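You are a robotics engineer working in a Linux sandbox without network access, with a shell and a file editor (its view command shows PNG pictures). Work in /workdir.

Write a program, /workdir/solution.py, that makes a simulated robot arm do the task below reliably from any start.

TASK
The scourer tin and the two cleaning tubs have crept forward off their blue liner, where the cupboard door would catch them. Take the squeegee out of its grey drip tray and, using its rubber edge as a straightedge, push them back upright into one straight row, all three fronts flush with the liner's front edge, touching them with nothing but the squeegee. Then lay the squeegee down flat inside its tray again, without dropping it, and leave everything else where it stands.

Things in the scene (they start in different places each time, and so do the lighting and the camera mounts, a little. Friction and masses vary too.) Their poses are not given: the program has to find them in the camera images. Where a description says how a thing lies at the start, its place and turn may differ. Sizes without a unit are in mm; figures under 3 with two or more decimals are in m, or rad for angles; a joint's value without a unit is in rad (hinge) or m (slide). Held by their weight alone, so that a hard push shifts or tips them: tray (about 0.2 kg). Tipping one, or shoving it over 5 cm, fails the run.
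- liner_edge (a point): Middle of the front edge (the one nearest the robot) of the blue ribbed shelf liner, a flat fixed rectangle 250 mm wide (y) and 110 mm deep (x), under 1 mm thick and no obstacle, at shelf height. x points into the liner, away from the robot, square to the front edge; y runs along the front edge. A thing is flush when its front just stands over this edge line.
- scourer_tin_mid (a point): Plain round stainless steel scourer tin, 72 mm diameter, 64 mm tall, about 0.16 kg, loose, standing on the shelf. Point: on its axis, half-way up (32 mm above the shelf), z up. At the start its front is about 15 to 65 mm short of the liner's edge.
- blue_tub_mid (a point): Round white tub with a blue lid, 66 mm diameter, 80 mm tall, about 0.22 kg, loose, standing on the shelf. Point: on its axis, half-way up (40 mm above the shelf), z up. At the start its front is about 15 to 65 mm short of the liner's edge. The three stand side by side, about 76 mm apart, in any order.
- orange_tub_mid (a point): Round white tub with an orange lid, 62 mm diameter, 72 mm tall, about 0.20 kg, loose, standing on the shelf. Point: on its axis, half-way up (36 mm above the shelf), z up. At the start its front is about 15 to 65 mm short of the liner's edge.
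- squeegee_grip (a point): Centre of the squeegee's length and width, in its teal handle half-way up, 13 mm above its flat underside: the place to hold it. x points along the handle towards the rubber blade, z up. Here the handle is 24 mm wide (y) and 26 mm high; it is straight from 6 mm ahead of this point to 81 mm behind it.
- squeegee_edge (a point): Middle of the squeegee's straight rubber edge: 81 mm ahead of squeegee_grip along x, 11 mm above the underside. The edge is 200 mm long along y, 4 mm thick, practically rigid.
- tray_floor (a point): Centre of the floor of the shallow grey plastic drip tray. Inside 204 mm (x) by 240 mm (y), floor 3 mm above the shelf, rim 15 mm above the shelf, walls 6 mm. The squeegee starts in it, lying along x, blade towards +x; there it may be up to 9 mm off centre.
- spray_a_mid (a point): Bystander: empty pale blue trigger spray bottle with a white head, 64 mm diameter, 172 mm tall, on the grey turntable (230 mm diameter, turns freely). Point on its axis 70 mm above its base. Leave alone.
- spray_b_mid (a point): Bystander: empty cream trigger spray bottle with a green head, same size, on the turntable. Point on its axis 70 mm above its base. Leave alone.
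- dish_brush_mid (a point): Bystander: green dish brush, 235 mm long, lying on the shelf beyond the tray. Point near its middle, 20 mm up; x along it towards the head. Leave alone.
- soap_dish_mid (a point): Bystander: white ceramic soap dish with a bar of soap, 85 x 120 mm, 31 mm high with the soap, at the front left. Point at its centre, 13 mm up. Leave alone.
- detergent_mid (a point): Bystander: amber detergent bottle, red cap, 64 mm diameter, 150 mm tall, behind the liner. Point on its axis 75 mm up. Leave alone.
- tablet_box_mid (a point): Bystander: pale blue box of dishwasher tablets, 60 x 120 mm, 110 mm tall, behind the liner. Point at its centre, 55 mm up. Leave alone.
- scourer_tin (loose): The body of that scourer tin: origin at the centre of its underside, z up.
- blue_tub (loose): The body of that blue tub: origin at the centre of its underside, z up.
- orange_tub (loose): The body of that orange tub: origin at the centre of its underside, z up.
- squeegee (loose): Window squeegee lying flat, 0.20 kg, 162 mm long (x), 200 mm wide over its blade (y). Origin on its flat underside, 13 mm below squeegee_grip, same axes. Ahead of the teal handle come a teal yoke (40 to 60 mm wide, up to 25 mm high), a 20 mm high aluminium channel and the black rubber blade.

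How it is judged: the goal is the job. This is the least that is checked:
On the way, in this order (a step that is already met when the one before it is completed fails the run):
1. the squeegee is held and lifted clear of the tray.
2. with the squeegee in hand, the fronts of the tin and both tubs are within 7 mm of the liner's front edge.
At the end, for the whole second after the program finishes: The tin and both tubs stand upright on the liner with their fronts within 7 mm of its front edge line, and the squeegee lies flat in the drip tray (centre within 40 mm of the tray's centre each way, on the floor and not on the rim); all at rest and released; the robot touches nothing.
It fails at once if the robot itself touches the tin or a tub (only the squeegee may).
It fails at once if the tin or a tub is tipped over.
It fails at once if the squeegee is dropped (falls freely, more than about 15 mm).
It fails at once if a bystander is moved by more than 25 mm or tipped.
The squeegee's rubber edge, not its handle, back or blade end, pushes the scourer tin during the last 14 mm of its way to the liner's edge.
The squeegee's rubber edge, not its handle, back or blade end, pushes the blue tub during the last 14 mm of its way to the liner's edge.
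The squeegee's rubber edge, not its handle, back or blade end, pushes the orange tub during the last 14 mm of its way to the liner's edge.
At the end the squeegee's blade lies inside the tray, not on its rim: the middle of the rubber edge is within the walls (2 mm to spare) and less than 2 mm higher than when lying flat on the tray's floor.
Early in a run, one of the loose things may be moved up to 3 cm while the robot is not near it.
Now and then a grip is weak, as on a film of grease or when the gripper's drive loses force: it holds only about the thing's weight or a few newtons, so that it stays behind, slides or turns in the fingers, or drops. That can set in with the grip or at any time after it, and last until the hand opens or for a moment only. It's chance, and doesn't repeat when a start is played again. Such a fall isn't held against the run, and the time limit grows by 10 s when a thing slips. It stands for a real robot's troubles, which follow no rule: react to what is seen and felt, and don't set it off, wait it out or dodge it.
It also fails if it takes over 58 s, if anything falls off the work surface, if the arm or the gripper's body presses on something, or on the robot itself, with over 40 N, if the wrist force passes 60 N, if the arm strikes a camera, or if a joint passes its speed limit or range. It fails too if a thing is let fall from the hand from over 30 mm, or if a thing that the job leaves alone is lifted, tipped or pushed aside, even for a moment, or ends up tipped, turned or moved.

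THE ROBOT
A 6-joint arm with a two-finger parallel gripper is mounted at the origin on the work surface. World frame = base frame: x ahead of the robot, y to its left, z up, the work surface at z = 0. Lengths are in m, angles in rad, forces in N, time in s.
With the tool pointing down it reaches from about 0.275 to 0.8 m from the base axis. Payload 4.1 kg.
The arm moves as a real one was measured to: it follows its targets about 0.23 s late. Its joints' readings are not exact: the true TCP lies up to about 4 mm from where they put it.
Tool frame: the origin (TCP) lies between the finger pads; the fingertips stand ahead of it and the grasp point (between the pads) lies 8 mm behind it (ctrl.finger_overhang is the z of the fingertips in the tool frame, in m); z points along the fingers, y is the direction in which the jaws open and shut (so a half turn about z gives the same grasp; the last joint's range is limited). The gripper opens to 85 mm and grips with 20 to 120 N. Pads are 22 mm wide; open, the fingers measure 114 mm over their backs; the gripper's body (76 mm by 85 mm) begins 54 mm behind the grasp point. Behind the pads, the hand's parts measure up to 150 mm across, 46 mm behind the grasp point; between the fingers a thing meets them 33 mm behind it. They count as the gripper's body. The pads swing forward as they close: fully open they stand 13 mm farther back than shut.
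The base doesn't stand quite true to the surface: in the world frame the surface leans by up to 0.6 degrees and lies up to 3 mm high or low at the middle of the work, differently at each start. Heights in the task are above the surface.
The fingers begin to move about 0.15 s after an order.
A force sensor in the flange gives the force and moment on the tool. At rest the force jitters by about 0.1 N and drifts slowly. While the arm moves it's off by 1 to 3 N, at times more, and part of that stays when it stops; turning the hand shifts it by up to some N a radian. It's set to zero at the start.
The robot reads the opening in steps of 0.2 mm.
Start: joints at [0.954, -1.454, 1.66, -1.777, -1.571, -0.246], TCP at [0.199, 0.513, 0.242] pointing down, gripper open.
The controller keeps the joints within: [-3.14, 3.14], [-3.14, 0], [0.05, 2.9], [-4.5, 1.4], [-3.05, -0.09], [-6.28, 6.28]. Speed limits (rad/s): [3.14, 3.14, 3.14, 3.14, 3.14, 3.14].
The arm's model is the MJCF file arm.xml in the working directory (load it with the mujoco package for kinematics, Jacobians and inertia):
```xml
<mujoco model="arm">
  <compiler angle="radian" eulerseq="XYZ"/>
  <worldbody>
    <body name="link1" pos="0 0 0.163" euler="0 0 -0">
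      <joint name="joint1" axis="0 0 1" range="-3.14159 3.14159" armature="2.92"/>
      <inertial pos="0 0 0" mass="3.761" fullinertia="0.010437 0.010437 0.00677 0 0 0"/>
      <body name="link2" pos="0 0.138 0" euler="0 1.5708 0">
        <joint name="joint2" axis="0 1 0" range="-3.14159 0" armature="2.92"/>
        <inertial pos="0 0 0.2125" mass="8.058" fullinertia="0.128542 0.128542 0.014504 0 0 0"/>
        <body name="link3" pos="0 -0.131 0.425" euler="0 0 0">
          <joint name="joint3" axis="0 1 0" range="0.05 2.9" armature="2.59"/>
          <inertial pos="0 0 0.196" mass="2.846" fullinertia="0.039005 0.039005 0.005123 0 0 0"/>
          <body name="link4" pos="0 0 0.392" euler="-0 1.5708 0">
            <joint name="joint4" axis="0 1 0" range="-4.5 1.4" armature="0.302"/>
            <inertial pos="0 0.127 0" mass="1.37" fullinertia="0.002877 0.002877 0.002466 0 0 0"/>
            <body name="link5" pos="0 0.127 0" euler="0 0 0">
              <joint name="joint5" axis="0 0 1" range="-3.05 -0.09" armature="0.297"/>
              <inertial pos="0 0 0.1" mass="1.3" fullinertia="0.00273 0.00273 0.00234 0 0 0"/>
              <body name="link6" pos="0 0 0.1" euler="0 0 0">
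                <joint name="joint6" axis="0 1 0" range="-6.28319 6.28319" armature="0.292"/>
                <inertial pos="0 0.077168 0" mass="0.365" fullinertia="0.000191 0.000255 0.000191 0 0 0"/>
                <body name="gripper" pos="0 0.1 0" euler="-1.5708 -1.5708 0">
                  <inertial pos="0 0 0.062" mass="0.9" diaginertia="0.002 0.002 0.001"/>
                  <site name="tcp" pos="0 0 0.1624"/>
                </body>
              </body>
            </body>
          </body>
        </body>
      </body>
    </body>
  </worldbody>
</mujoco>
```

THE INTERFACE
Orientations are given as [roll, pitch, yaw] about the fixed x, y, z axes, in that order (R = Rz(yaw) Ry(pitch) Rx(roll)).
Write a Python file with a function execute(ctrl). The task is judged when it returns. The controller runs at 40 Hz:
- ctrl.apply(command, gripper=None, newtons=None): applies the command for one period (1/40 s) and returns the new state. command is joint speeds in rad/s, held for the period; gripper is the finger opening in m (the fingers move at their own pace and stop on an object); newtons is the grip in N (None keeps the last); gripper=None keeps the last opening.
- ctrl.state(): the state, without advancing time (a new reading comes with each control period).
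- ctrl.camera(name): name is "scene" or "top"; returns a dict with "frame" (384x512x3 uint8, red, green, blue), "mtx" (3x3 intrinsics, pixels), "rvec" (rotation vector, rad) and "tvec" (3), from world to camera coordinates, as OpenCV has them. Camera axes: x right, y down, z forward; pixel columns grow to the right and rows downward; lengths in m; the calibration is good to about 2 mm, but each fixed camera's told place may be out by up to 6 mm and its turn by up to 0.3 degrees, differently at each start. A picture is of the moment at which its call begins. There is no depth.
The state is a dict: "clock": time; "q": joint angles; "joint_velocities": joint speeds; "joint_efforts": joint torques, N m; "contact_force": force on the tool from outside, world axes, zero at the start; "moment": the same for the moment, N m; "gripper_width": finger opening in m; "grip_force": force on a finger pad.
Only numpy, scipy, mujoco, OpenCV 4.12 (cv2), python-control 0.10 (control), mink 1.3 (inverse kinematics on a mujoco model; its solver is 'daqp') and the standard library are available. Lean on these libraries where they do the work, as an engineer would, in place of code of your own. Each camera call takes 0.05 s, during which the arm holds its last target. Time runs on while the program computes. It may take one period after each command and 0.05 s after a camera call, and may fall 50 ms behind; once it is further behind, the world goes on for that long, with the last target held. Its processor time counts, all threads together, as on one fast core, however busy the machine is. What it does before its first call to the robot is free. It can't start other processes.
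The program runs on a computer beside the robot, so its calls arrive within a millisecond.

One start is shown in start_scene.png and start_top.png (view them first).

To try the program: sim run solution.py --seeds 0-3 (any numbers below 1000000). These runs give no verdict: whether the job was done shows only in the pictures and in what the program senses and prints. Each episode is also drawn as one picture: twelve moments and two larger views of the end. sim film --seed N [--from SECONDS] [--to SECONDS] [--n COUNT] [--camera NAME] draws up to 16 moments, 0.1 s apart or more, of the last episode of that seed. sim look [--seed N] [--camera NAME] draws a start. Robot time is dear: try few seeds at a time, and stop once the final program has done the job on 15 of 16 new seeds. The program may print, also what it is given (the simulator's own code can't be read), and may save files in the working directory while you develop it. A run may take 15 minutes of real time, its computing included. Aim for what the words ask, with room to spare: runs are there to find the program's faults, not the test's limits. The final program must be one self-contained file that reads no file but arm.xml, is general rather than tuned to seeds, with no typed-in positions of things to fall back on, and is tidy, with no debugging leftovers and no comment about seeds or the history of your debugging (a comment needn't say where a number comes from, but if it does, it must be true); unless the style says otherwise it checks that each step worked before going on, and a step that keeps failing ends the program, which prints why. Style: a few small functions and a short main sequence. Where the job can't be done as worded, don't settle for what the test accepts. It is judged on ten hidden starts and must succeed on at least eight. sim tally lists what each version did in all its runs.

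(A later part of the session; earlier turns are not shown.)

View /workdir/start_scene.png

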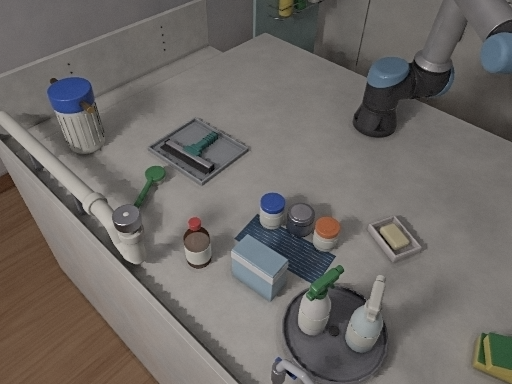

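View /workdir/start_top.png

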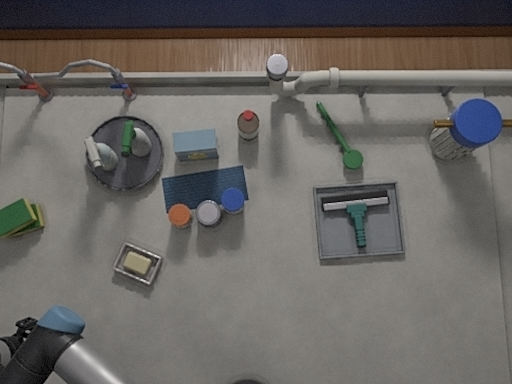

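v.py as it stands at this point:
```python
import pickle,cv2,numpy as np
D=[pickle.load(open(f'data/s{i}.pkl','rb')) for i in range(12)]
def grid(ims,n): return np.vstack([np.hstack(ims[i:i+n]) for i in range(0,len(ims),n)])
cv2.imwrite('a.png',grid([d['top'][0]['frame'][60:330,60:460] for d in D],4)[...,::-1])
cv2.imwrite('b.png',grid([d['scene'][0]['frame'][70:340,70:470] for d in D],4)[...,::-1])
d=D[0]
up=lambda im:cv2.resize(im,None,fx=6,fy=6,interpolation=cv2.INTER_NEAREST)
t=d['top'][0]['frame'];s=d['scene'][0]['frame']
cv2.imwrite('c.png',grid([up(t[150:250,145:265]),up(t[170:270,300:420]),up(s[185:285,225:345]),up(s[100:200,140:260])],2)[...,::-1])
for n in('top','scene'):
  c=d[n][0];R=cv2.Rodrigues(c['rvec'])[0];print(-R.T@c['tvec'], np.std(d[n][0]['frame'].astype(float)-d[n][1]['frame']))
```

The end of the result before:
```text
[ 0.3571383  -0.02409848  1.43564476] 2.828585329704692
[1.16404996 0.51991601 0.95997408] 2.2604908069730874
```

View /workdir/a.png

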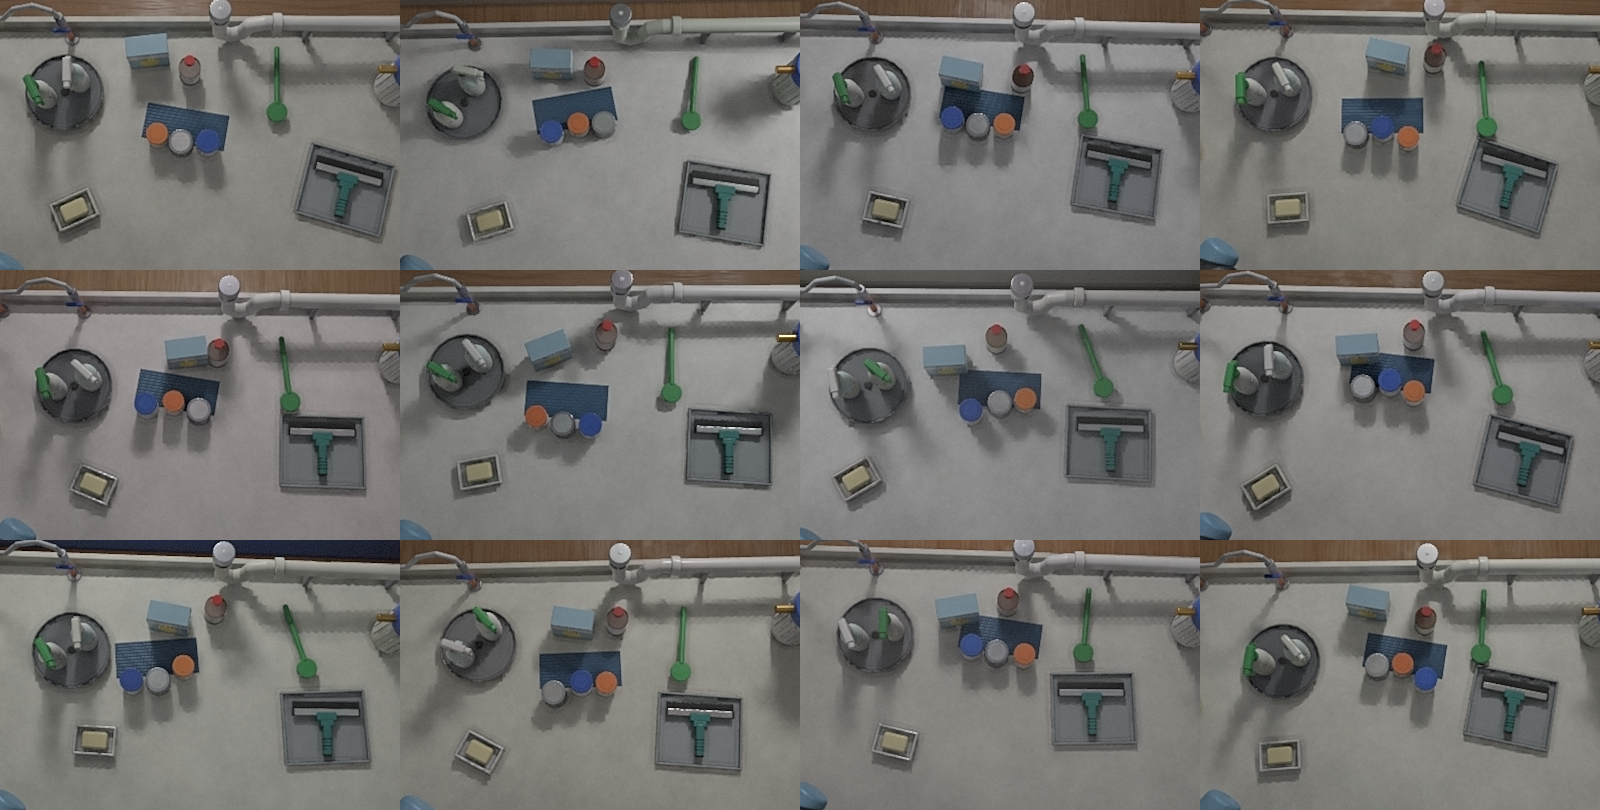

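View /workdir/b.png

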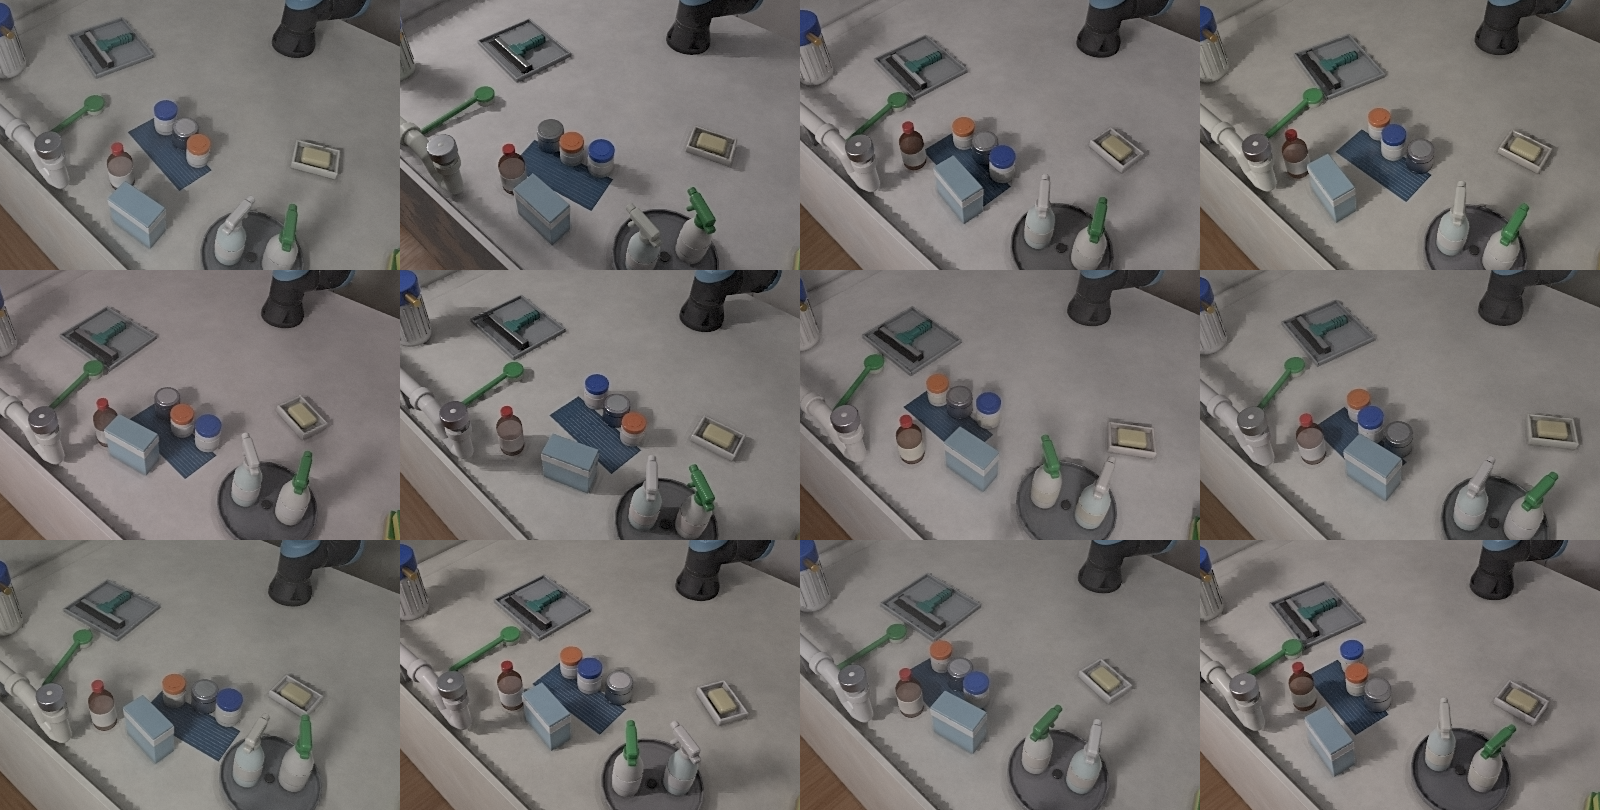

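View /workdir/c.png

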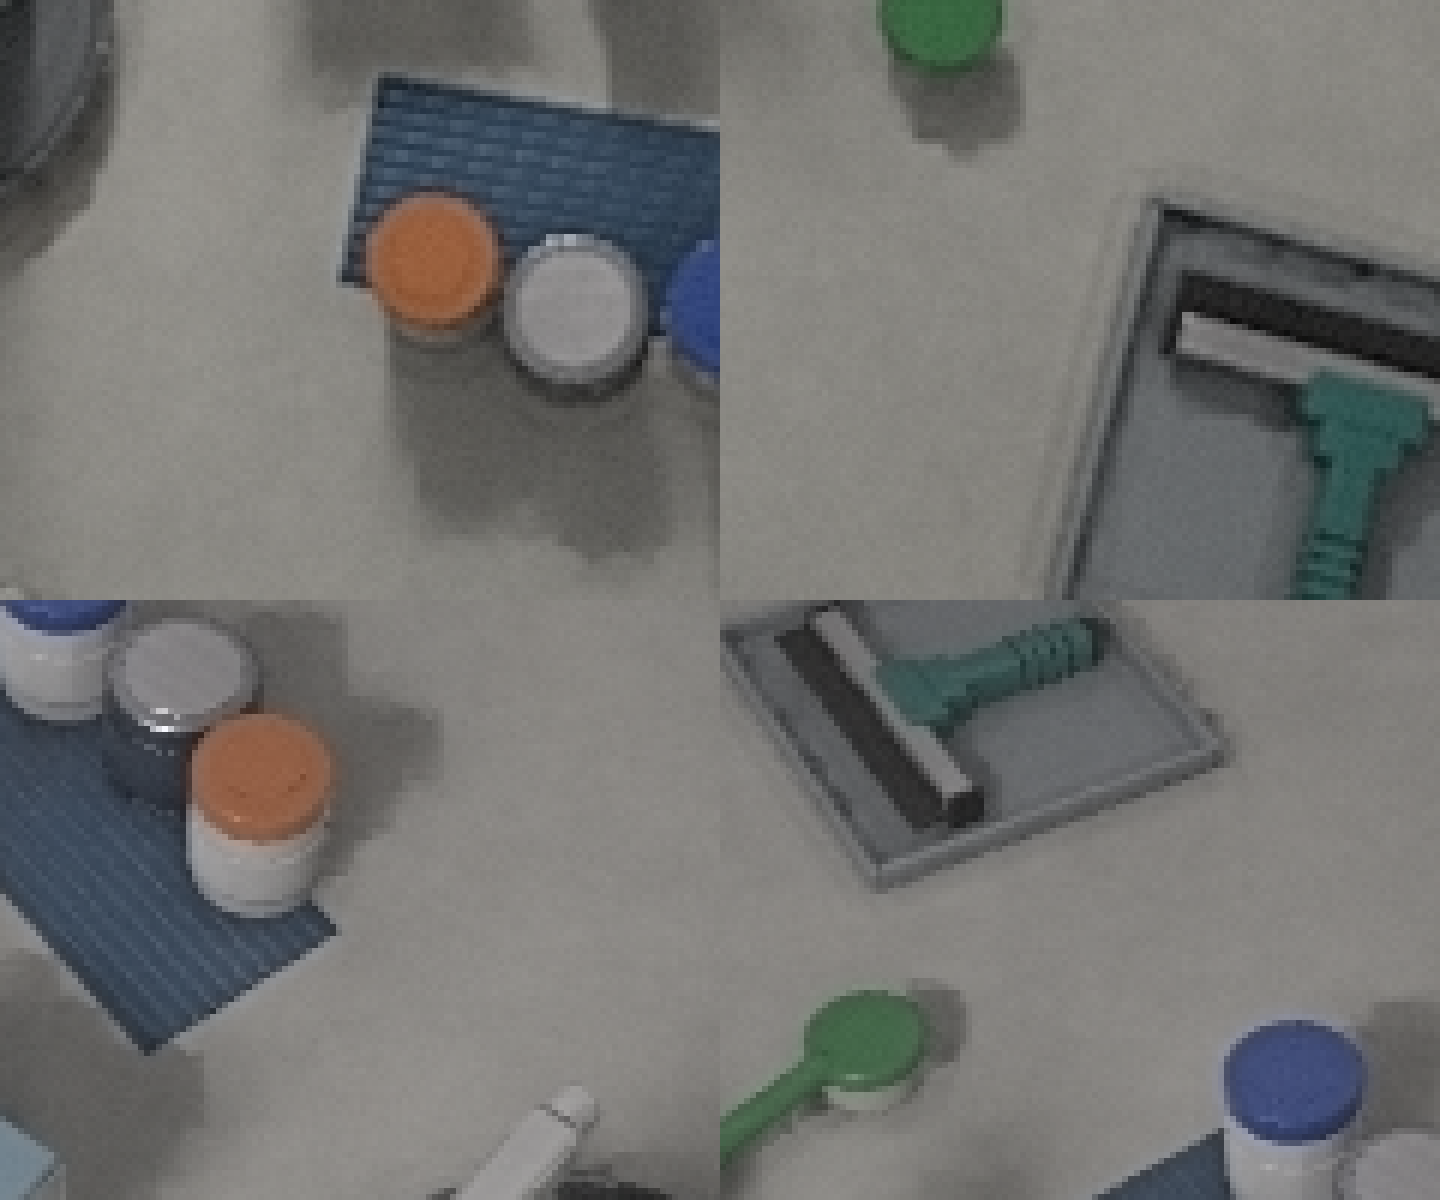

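```bash
cd /workdir; cat > v2.py <<'E'
import pickle,cv2,numpy as np
from scipy.optimize import minimize
D=[pickle.load(open(f'data/s{i}.pkl','rb')) for i in range(12)]
def grid(ims,n): return np.vstack([np.hstack(ims[i:i+n]) for i in range(0,len(ims),n)])
def proj(c,P):
    R=cv2.Rodrigues(c['rvec'])[0];p=(P@R.T+c['tvec'])@c['mtx'].T;return (p[...,:2]/p[...,2:]).astype('f4')
def rect(c,im,pose,z,h=.14,s=.0005):
    a=np.arange(h,-h,-s);X,Y=np.meshgrid(a,a,indexing='ij');x,y,t=pose
    P=np.stack([x+X*np.cos(t)-Y*np.sin(t),y+X*np.sin(t)+Y*np.cos(t),X*0+z],-1)
    return cv2.remap(im,proj(c,P),None,cv2.INTER_CUBIC),P
out=[];tins=[]
for d in D:
    c=d['top'][0];im=np.mean([k['frame'] for k in d['top']],0).astype('f4')
    r,P=rect(c,im,(.42,-.33,0),.027,.2,.001)
    R,G,B=r.transpose(2,0,1);m=((np.minimum(G,B)-R)>18)&(G>B)
    n,l,st,_=cv2.connectedComponentsWithStats(m.astype('u1'));m=l==1+st[1:,4].argmax()
    p=P[m][:,:2];mu=p.mean(0);v=np.linalg.svd(p-mu,full_matrices=False)[2][0];v*=np.sign(v[0])
    pose=np.array([*mu,np.arctan2(v[1],v[0])])
    if out:
        ref=out[0][100:440:2,90:470:2];
        f=lambda q:-np.corrcoef(rect(c,im,pose+q*[.01,.01,.1],.027,.14,.001)[0][50:220,45:235].ravel(),ref.ravel())[0,1]
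        pose=pose+minimize(f,np.zeros(3),method='Powell').x*[.01,.01,.1]
    print(pose.round(3),np.median(r[m],0))
    out.append(rect(c,im,pose,.027)[0])
    tins.append(rect(c,im,(.57,.08,0),.064,.2,.001)[0][80:330])
a=np.mean(out,0)*1.6;a=cv2.resize(a,None,fx=2,fy=2)
for k in range(0,1120,40):
    a[k,::4]=255;a[::4,k]=255;cv2.putText(a,str(140-k//4),(0,k),0,.4,(255,255,0));cv2.putText(a,str(140-k//4),(k,10),0,.4,(255,255,0))
cv2.imwrite('a.png',a[...,::-1]);cv2.imwrite('b.png',grid(tins,4)[...,::-1]*1.4)
E
python v2.py 2>&1 | grep -v WARN
```

View /workdir/a.png

View /workdir/b.png

```text
[ 0.454 -0.45  -0.286] [48.590893 82.7238   79.99425 ]
[ 0.411 -0.369 -0.17 ] [61.06975  94.532875 91.228516]
[ 0.507 -0.378 -0.187] [48.472168 81.73477  80.34462 ]
[ 0.466 -0.333 -0.263] [51.826607 86.73289  84.15052 ]
[ 0.493 -0.375 -0.027] [49.54507 82.86374 80.20412]
[ 0.479 -0.403 -0.067] [53.447067 86.60227  84.51011 ]
[ 0.51  -0.362 -0.024] [53.951958 81.88547  80.04888 ]
[ 0.466 -0.379 -0.238] [49.213615 81.58066  80.37513 ]
[ 0.468 -0.416  0.007] [48.85592 81.79503 79.09299]
[ 0.457 -0.314 -0.086] [55.514977 89.14179  86.03501 ]
[ 0.501 -0.31   0.013] [55.139324 86.34057  84.033646]
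[ 0.515 -0.342 -0.212] [52.71431 86.03439 82.6349 ]
```

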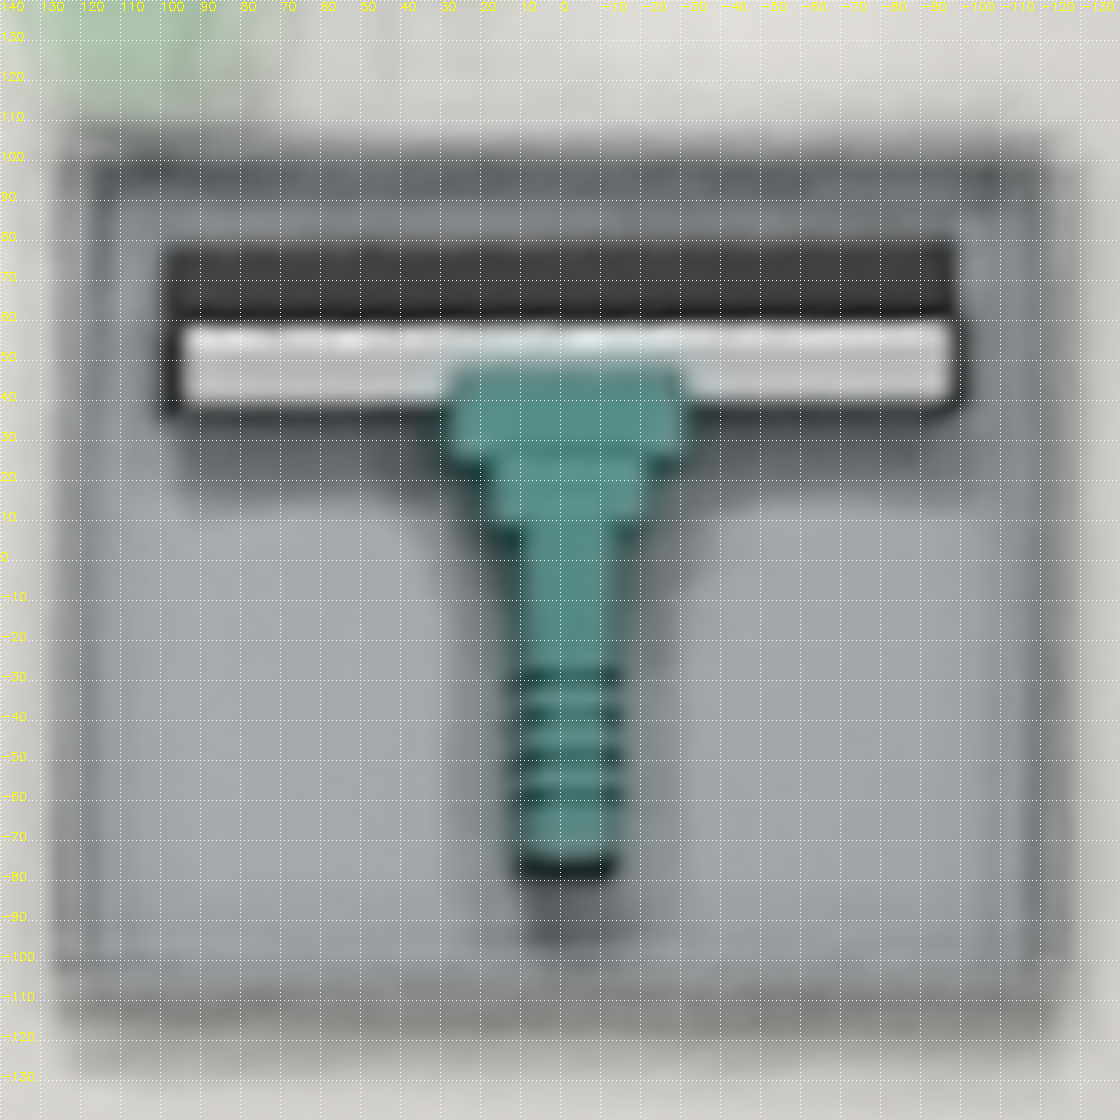

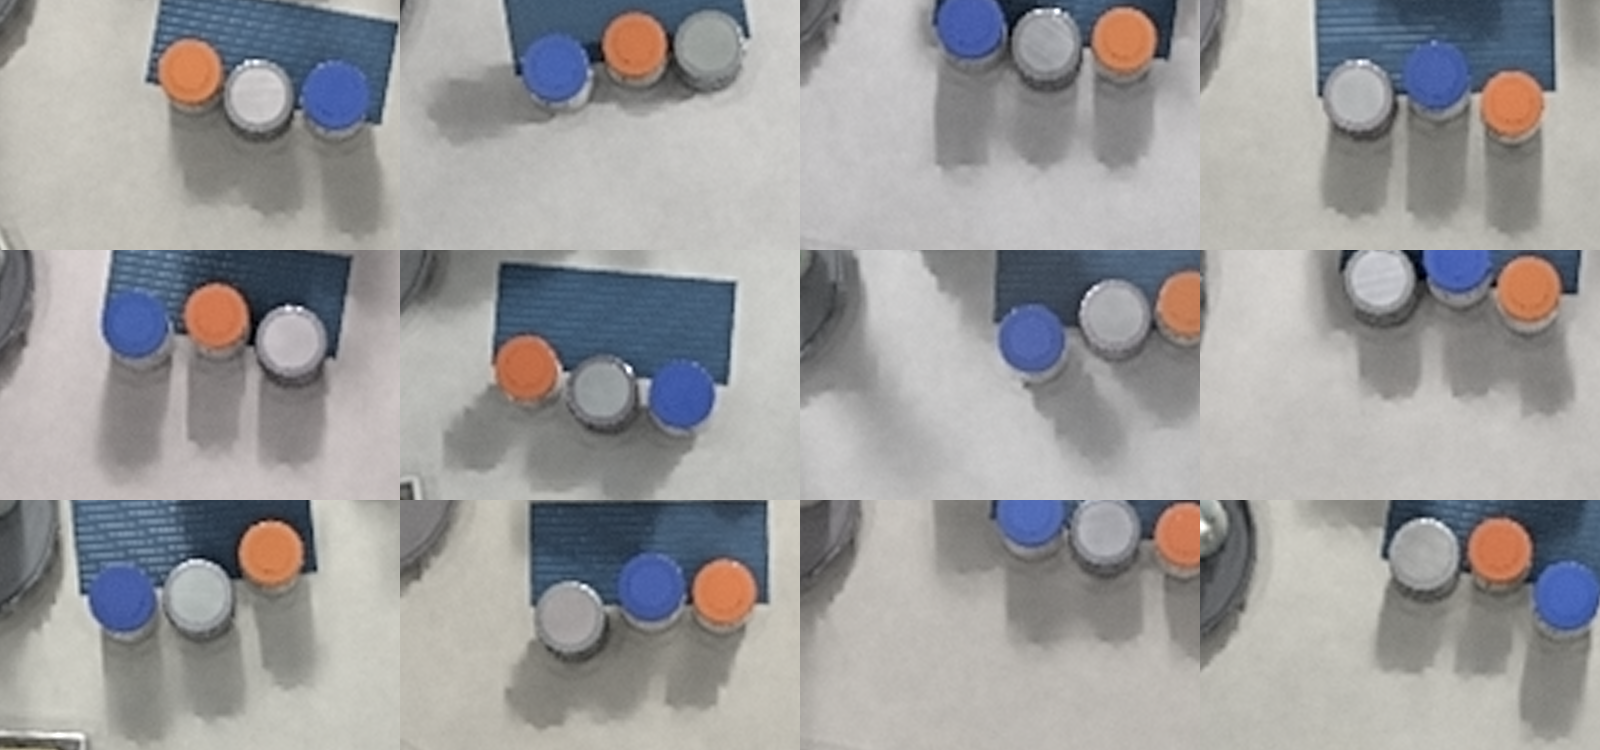

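```bash
cd /workdir; cat > vis.py <<'E'
"""Push a tin and two tubs flush with their liner's edge, using a squeegee.

A pose is [x, y, z, yaw]. The poses of things are those the top camera sees. The
hand is moved by differences between them, so that camera's offset cancels.
"""
import itertools

import cv2
import mink
import mujoco
import numpy as np
from scipy.spatial.transform import Rotation

DT = 1 / 40
MM = 0.001
TRAY_FLOOR = 3 * MM
EDGE_AHEAD = 81 * MM

LIGHT, DARK, TEAL, NAVY, BLUE, ORANGE = range(6)


class Failure(Exception):
    """A step that cannot be completed."""


# ---------------------------------------------------------------- geometry

def place(poses, points):
    """World positions of points given in the frame of each pose."""
    x, y, z, yaw = np.moveaxis(np.asarray(poses, float)[..., None], -2, 0)
    u, v, w = np.asarray(points, float).T
    c, s = np.cos(yaw), np.sin(yaw)
    return np.stack([x + c * u - s * v, y + s * u + c * v, z + w], -1)


def compose(frame, pose):
    return np.append(place(frame, pose[:3]), frame[3] + pose[3])


def relative(frame, pose):
    """The pose as seen from the frame."""
    return compose([0, 0, 0, -frame[3]], np.append(np.subtract(pose, frame)[:3], pose[3]))


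def polyline(colour, z, *corners, step=5):
    """Outline (mm) with the colour on its left: rows of point, outward normal, colour."""
    rows = []
    for a, b in itertools.pairwise(np.array(corners, float)):
        length = np.linalg.norm(b - a)
        along = (b - a) / length
        for s in np.linspace(3, length - 3, max(2, round(length / step))):
            rows.append([*(a + s * along) * MM, z * MM, along[1], -along[0], 0, colour])
    return np.array(rows)


def rectangle(colour, z, near, far, half_width):
    w = half_width
    return polyline(colour, z, (near, -w), (far, -w), (far, w), (near, w), (near, -w))


def circle(colour, z, radius):
    angles = np.linspace(0, 2 * np.pi, 40, endpoint=False)
    return np.array([[radius * MM * c, radius * MM * s, z * MM, c, s, 0, colour]
                     for c, s in zip(np.cos(angles), np.sin(angles))])


LINER = rectangle(NAVY, 0.5, 0, 110, 125)
TRAY = rectangle(DARK, 15, -108, 108, 126)
SQUEEGEE = np.vstack([
    polyline(TEAL, 24, (-76, -12), (6, -12), (6, -20), (24, -20), (24, -30), (48, -30),
             (48, 30), (24, 30), (24, 20), (6, 20), (6, 12), (-76, 12), (-76, -12)),
    polyline(DARK, 13, (60, -100), (81, -100), (81, 100), (60, 100)),
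    rectangle(LIGHT, 20, 38, 58, 95)])
ROW = [circle(LIGHT, 64, 28), circle(BLUE, 76, 33), circle(ORANGE, 68, 31)]
RADII = np.array([36, 33, 31]) * MM


# ------------------------------------------------------------------ vision

class View:
    """One camera's picture, as maps of how strongly each colour shows."""

    def __init__(self, ctrl, name="top"):
        shots = [ctrl.camera(name) for _ in range(2)]
        shot = shots[0]
        self.projection = shot["mtx"] @ np.column_stack([cv2.Rodrigues(shot["rvec"])[0], shot["tvec"]])
        image = np.mean([s["frame"] for s in shots], 0, dtype=np.float32)
        image = cv2.GaussianBlur(image / np.median(image[::4, ::4], (0, 1)), (0, 0), 0.6)
        r, g, b = cv2.split(image)
        light = np.minimum(g, 1.1)
        teal = np.maximum(0, np.minimum(g, b) - r - np.abs(g - b))
        navy = np.maximum(0, np.minimum(b - r, 2 * (g - r)))
        self.maps = [light, -light, 3 * teal, 3 * navy, np.maximum(0, b - 2 * g + r) * 2, np.maximum(0, r - b)]
        self.r=r;self.g=g;self.b=b

    def sample(self, colour, points):
        """Strength of a colour at a 2D array of world points."""
        pixels = cv2.perspectiveTransform(points, self.projection).astype(np.float32)
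        return cv2.remap(self.maps[colour], pixels, None, cv2.INTER_CUBIC)

    def contrast(self, outline, poses):
        """Mean step in colour across the outline, for each of the poses."""
        total = 0
        for colour in np.unique(outline[:, 6]).astype(int):
            rows = outline[outline[:, 6] == colour]
            for side in (-1, 1):
                points = place(poses, rows[:, :3] + side * 3 * MM * rows[:, 3:6])
                total -= side * self.sample(colour, points).sum(1)
        return total / len(outline)

    def fit(self, outline, pose, reach, turn=0.0):
        """Pose near the given one at which the outline fits best, and its contrast."""
        count = 2 * max(2, round(reach / (3 * MM))) + 1
        while reach > 0.2 * MM:
            shifts = np.linspace(-reach, reach, count)
            turns = np.unique(np.linspace(-turn, turn, count))
            poses = pose + np.stack(np.meshgrid(shifts, shifts, 0, turns), -1).reshape(-1, 4)
            scores = self.contrast(outline, poses)
            pose = poses[scores.argmax()]
            reach, turn, count = 2 * reach / (count - 1), 2 * turn / (count - 1), 5
        return pose, scores.max()
E
cat > t1.py <<'E'
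from vis import *
import pickle
class C:
    def __init__(s,d): s.d=d;s.i=0
    def camera(s,n): s.i+=1;return s.d[n][s.i%len(s.d[n])]
def grid(ims,n): return np.vstack([np.hstack(ims[i:i+n]) for i in range(0,len(ims),n)])
D=[pickle.load(open(f'data/s{i}.pkl','rb')) for i in range(12)]
if __name__=='__main__':
  ims=[]
  for i in (2,6,7,8):
    v=View(C(D[i])); ims+=[v.maps[k][60:330,60:460]*200 for k in (2,3,4,5)]
  cv2.imwrite('a.png',grid(ims,4).clip(0,255).astype('u1'))
  import sys;print(sys.version)
  v=View(C(D[7]))
  for n,(x,y) in dict(liner=(282,155),shadow=(248,154),box=(217,134),boxside=(217,150),lid=(250,170),tray=(360,265),shelf=(250,280),robot=(62,318)).items(): print(n,v.r[y,x],v.g[y,x],v.b[y,x])
E
python t1.py
```

View /workdir/a.png

```text
3.13.15 (main, Aug  5 2026, 12:25:43) [GCC 15.3.0]
liner 0.27883512 0.3616175 0.47273034
shadow 0.44631633 0.5913515 0.76890546
box 0.9266359 1.0848786 1.2063402
boxside 0.5811211 0.55807006 0.37856537
lid 0.43024114 0.59105873 1.0962876
tray 0.8254236 0.8555843 0.89775336
shelf 1.1253638 1.1189479 1.1188123
robot 0.6588158 0.85716605 1.0299469
```

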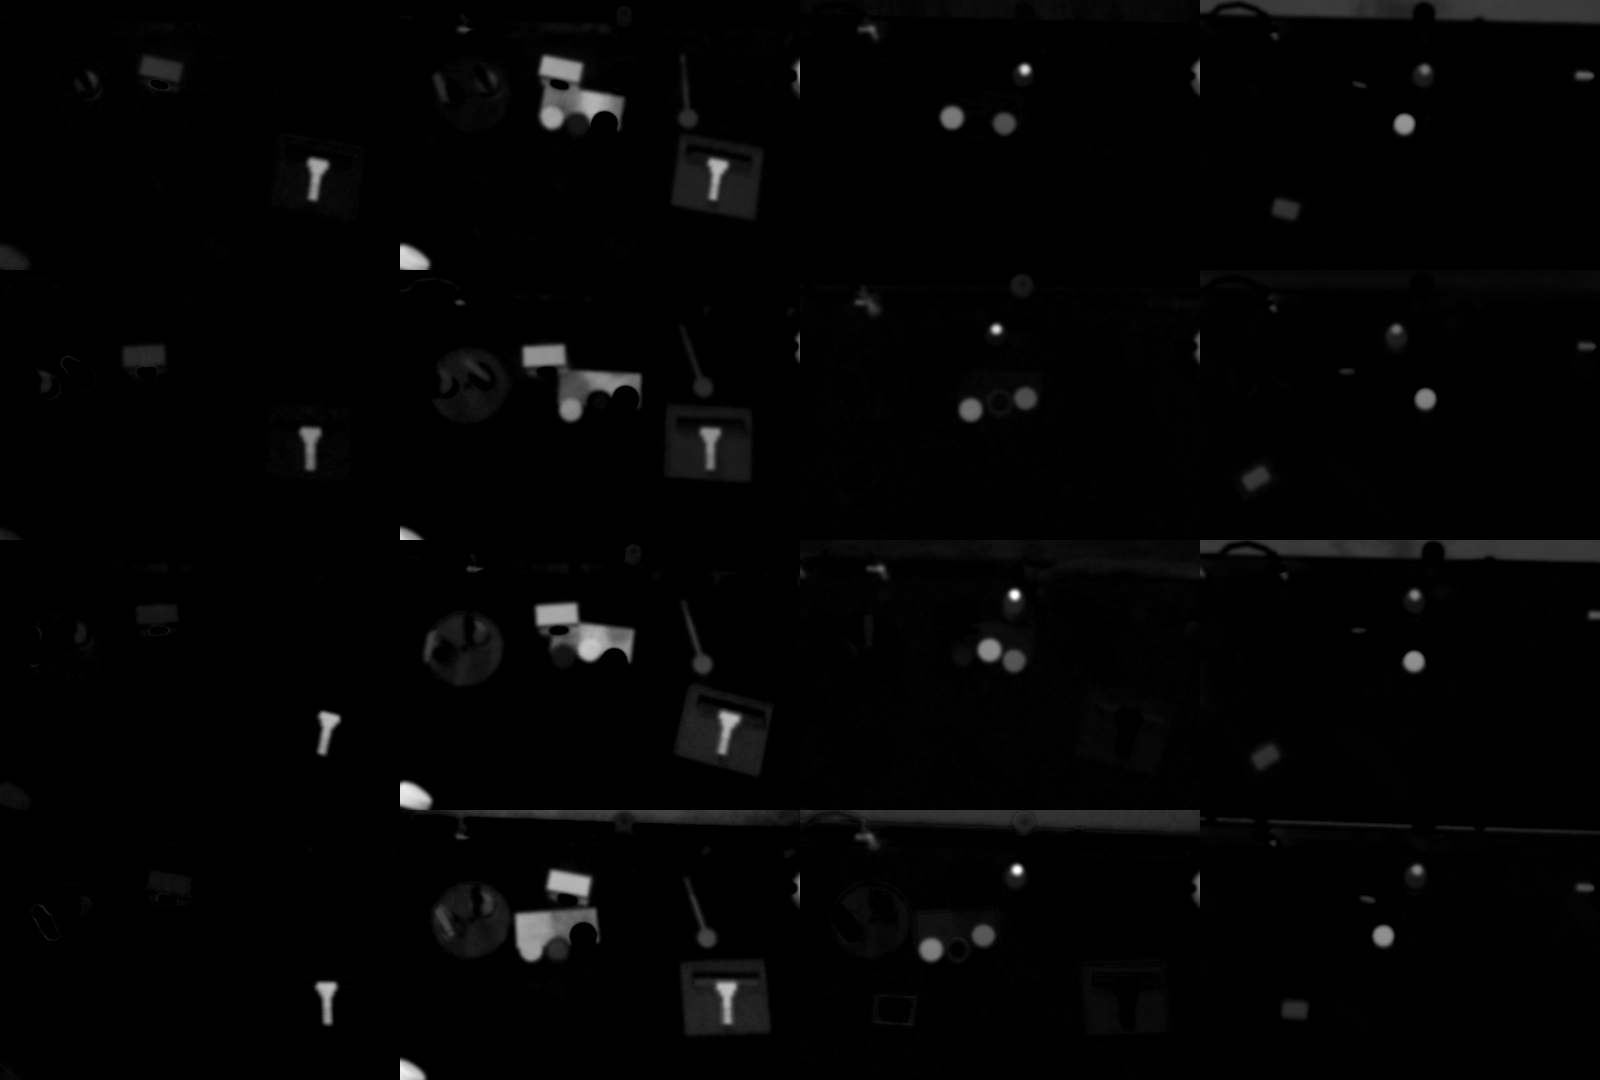

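```bash
cd /workdir; python - <<'E'
s=open('vis.py').read()
s=s.replace("np.maximum(0, b - 2 * g + r) * 2","np.maximum(0, b - g - np.abs(g - r)) * 2").replace("        self.r=r;self.g=g;self.b=b\n","")
s=s.replace("navy = np.maximum(0, np.minimum(b - r, 2 * (g - r)))","navy = np.maximum(0, np.minimum(b - r, 2 * (g - r)))")
s=s.replace("TRAY = rectangle(DARK, 15","TRAY = rectangle(NAVY, 8")
s+='''
    def blob(self, colour, z, level):
        """Points of the shelf's largest patch of a colour at height z."""
        x, y = np.mgrid[0.15:0.8:3 * MM, -0.6:0.4:3 * MM]
        points = np.dstack([x, y, np.full_like(x, z)])
        mask = self.sample(colour, points) > level * np.maximum(self.sample(LIGHT, points), 0.3)
        count, labels, stats, _ = cv2.connectedComponentsWithStats(mask.astype(np.uint8))
        self.areas=np.sort(stats[1:,4])[::-1][:2]
        return points[labels == 1 + stats[1:, cv2.CC_STAT_AREA].argmax()]

def find_liner(view):
    x, y, _ = view.blob(NAVY, 0, 1.2).mean(0)
    return view.fit(LINER, [x - 0.055, y, 0, 0], 0.036, 0.36)

def find_squeegee(view, z):
    points = view.blob(TEAL, z + 0.024, 0.5)[:, :2]
    centre = points.mean(0)
    axis = np.linalg.svd(points - centre, full_matrices=False)[2][0]
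    axis *= -np.sign(np.sum(((points - centre) @ axis) ** 3))
    return view.fit(SQUEEGEE, [*centre, z, np.arctan2(axis[1], axis[0])], 0.012, 0.12)

def find_row(view, liner):
    tubs=[];A=[]
    for o in ROW[1:]:
        x,y,_=view.blob(int(o[0,6]),o[0,2],0.5).mean(0);A.append(view.areas)
        tubs.append(view.fit(o,[x,y,0,0],0.006))
    c=[view.fit(ROW[0],compose(liner,[0,y,0,0]),0.066) for y in (-.076,0,.076)]
    return c,tubs,A
'''
open('vis.py','w').write(s)
E
cat > t2.py <<'E'
from t1 import *
import time
np.set_printoptions(precision=1,suppress=True,linewidth=200)
def draw(im,v,o,p,k=4):
    for u in cv2.perspectiveTransform(place([p],o[:,:3]),v.projection)[0]: cv2.circle(im,tuple(np.round((u+.5)*k-.5).astype(int)),1,(255,255,0),-1)
ims=[]
if __name__=='__main__':
 for i,d in enumerate(D):
    v=View(C(d));w=View(C(d),'scene');t=time.process_time()
    L,sl=find_liner(v);al=v.areas;t1=time.process_time()-t;S,ss=find_squeegee(v,.003);as_=v.areas;T,st=v.fit(TRAY,S*[1,1,0,1],.024,.2)
    c,tubs,A=find_row(v,L)
    L2,sl2=w.fit(LINER,L,.024,.03);S2,ss2=w.fit(SQUEEGEE,S,.024,.05)
    print(i,'t %.2f'%t1,al,as_,A,'sc %.2f %.2f %.2f %.2f %.2f'%(sl,ss,st,sl2,ss2),'L',L*1e3,'SinT',relative(T,S)*1e3)
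    print('   dL',(L2-L)*1e3,'dS',(S2-S)*1e3,'dTubs',[(w.fit(o,p,.02)[0]-p)[:2]*1e3 for o,(p,_) in zip(ROW[1:],tubs)])
    print('   ',[(relative(L,p)[:2]*1e3,round(float(s),2)) for p,s in c+tubs])
    im=cv2.resize(d['top'][0]['frame'],None,fx=4,fy=4,interpolation=cv2.INTER_CUBIC)
    for o,p in [(LINER,L),(SQUEEGEE,S),(TRAY,T)]+[(o,p) for o,(p,_) in zip(ROW,[max(c,key=lambda a:a[1])]+tubs)]: draw(im,v,o,p)
    ims.append(im[540:1240,680:1840])
 cv2.imwrite('a.png',grid([ims[i] for i in (1,5,7,10)],2)[...,::-1])
E
python t2.py
```

View /workdir/a.png

```text
0 t 0.26 [1984  290] [564] [array([412], dtype=int32), array([308,  27], dtype=int32)] sc 0.21 0.41 0.09 0.14 0.23 L [ 594.8   22.4    0.  -191.2] SinT [-7.1  3.9  3.  10.9]
   dL [-15.2  -6.9   0.   -1.6] dS [-11.3  -3.    0.    3.9] dTubs [array([-13.9,  -3.9]), array([-12.9,  -3.4])]
    [(array([-7.2, -5.2]), 0.19), (array([8.9, 2.1]), 0.25), (array([-8.3,  1.4]), 0.2), (array([ 13.3, -76.5]), 0.25), (array([ 9.4, 70. ]), 0.35)]
1 t 0.16 [2170   10] [552] [array([381,  46], dtype=int32), array([339,  69], dtype=int32)] sc 0.20 0.37 0.06 0.15 0.26 L [643.9  48.6   0.  166.9] SinT [-0.4  9.3  3.  25. ]
   dL [  7.3  -9.2   0.  -15.5] dS [13.7 -3.9  0.  -2. ] dTubs [array([ 8.8, -6.8]), array([10.9, -5.2])]
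    [(array([-11., -69.]), 0.19), (array([ 3.9, -6.4]), 0.15), (array([-21.2,  70.1]), 0.1), (array([-9.8, 78.3]), 0.21), (array([-0.4, -3.3]), 0.34)]
2 t 0.14 [2004   97] [586   1] [array([445], dtype=int32), array([314,  16], dtype=int32)] sc 0.14 0.32 0.05 0.11 0.25 L [655.6  28.2   0.  -93.7] SinT [  0.1   7.4   3.  -20.3]
   dL [ 11.4   9.4   0.  -26.2] dS [ 0.2 16.7  0.   3.1] dTubs [array([-5. ,  7.1]), array([-4.3,  9.6])]
    [(array([  6. , -73.9]), 0.2), (array([-0.4,  6.4]), 0.25), (array([-2.3,  9.9]), 0.26), (array([-0.4, 81.4]), 0.23), (array([  0.8, -72.5]), 0.34)]
3 t 0.14 [2278  236] [549] [array([396], dtype=int32), array([308,  37], dtype=int32)] sc 0.20 0.34 0.09 0.18 0.22 L [606.4  44.8   0.   41.3] SinT [ 7.1 -2.1  3.  34.4]
   dL [ 6.6  9.4  0.  -0.9] dS [6.6 9.9 0.  2.3] dTubs [array([2.5, 4.5]), array([6.4, 8.9])]
    [(array([-17.4, -75.5]), 0.11), (array([-38.4, -38.8]), 0.08), (array([ 0.8, 77.3]), 0.21), (array([ 6.2, -1.1]), 0.23), (array([-23.8, -75.8]), 0.34)]
4 t 0.15 [1950  154] [617] [array([339], dtype=int32), array([312,  68], dtype=int32)] sc 0.16 0.34 0.08 0.10 0.17 L [ 605.    62.1    0.  -148.1] SinT [ 6.7  4.4  3.  -9.4]
   dL [ 9.8 -3.9  0.  17.8] dS [ 0.9 -5.8  0.  -0.4] dTubs [array([3.6, 2.3]), array([0.7, 0.9])]
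    [(array([ 13. , -67.8]), 0.31), (array([ 13., -68.]), 0.31), (array([-41.3, 129.2]), 0.11), (array([-4.1, 82.7]), 0.22), (array([18.1,  4.3]), 0.32)]
5 t 0.14 [2623   44] [569] [array([379], dtype=int32), array([323,  57], dtype=int32)] sc 0.20 0.39 0.07 0.18 0.27 L [573.9  74.8   0.  -86.2] SinT [-3.5  8.2  3.  18.7]
   dL [ 4.7 -6.2  0.   1.4] dS [ 8.6 -3.6  0.   7.8] dTubs [array([ 0.7, -4.1]), array([ 0.4, -2.7])]
    [(array([-23.8, -18.2]), 0.15), (array([-23.9,   1.9]), 0.22), (array([ 31.4, 139.7]), 0.12), (array([-22.3, -78.9]), 0.24), (array([-9.4, 77.7]), 0.32)]
6 t 0.14 [2 1] [535] [array([368], dtype=int32), array([291,  24], dtype=int32)] sc 0.11 0.29 0.04 0.13 0.23 L [620.8 -34.5   0.  -26.3] SinT [-6.  -4.4  3.  23.4]
   dL [ 3.2  7.9  0.  -7.5] dS [6.4 2.4 0.  0.8] dTubs [array([7.1, 3.6]), array([6.6, 3.6])]
    [(array([ 2.9, -7.1]), 0.15), (array([9.6, 7.2]), 0.25), (array([10.1,  7.1]), 0.25), (array([-23.2,  82.2]), 0.2), (array([ 17.5, -74.5]), 0.3)]
7 t 0.14 [1712  176] [540] [array([464], dtype=int32), array([310,  31], dtype=int32)] sc 0.11 0.37 0.07 0.10 0.20 L [ 671.3   25.3    0.  -125.6] SinT [ 0.5 -6.2  3.  -3.1]
   dL [11.2 -6.6  0.  37. ] dS [-3.6  6.8  0.   2. ] dTubs [array([-6.6,  0.2]), array([-4.3,  3.6])]
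    [(array([ -5.7, -76. ]), 0.17), (array([-10.3,  70.9]), 0.3), (array([-9.9, 73.8]), 0.31), (array([ 8.6, -0.8]), 0.25), (array([-11.6, -76.5]), 0.32)]
8 t 0.23 [764 707] [562] [array([392], dtype=int32), array([310,  47], dtype=int32)] sc 0.16 0.39 0.06 0.11 0.22 L [615.3  84.1   0.  101.2] SinT [ -4.5  -0.3   3.  -46.9]
   dL [ 9.   2.8  0.  -5.6] dS [ 5.6  2.4  0.  -4.7] dTubs [array([5.9, 2.1]), array([6.2, 4.5])]
    [(array([ 19.2, -76.6]), 0.24), (array([-11. ,  -1.1]), 0.31), (array([-27.5, 133.6]), 0.14), (array([-17.3,  75.4]), 0.23), (array([ 14., -77.]), 0.32)]
9 t 0.14 [2177   74] [528] [array([433], dtype=int32), array([310,  14], dtype=int32)] sc 0.17 0.40 0.09 0.12 0.27 L [592.1  30.4   0.    3.8] SinT [ 0.6  3.6  3.  15.6]
   dL [ 1.5  1.9  0.  27.7] dS [-5.3  5.6  0.  -4.3] dTubs [array([-7.5,  4.8]), array([-7.1,  2.5])]
    [(array([ 10.3, -73.6]), 0.17), (array([-12.9,  71.7]), 0.18), (array([-10.1,  76.8]), 0.22), (array([ 9.8, -3.1]), 0.24), (array([  4.8, -74.1]), 0.35)]
10 t 0.15 [407 363] [532] [array([415,   1], dtype=int32), array([296,  68], dtype=int32)] sc 0.06 0.38 0.09 0.07 0.21 L [ 678.5   55.5    0.  -191.2] SinT [ -4.    9.5   3.  -20.3]
   dL [ 19.1 -17.1   0.   37. ] dS [4.9 6.2 0.  2.7] dTubs [array([2.7, 5.7]), array([3.9, 5.7])]
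    [(array([  6.4, -79.5]), 0.22), (array([ 8.1, -1.3]), 0.11), (array([-59.7, 132.8]), 0.07), (array([-1.8, -6.6]), 0.22), (array([   7.1, -163.4]), 0.3)]
11 t 0.14 [1833   83] [546] [array([419], dtype=int32), array([320,  85], dtype=int32)] sc 0.16 0.38 0.07 0.14 0.30 L [ 622.5  -16.5    0.  -168.7] SinT [0.5 1.1 3.  3.1]
   dL [ 2.4 -6.6  0.   1.4] dS [ 6.7 -0.7  0.  -3.1] dTubs [array([ 6.4, -1.4]), array([8.4, 0.2])]
    [(array([21.4, -2. ]), 0.18), (array([11.3, 74.4]), 0.26), (array([11.1, 74.3]), 0.26), (array([-16.9, -73.6]), 0.27), (array([17.1,  0.2]), 0.33)]
```

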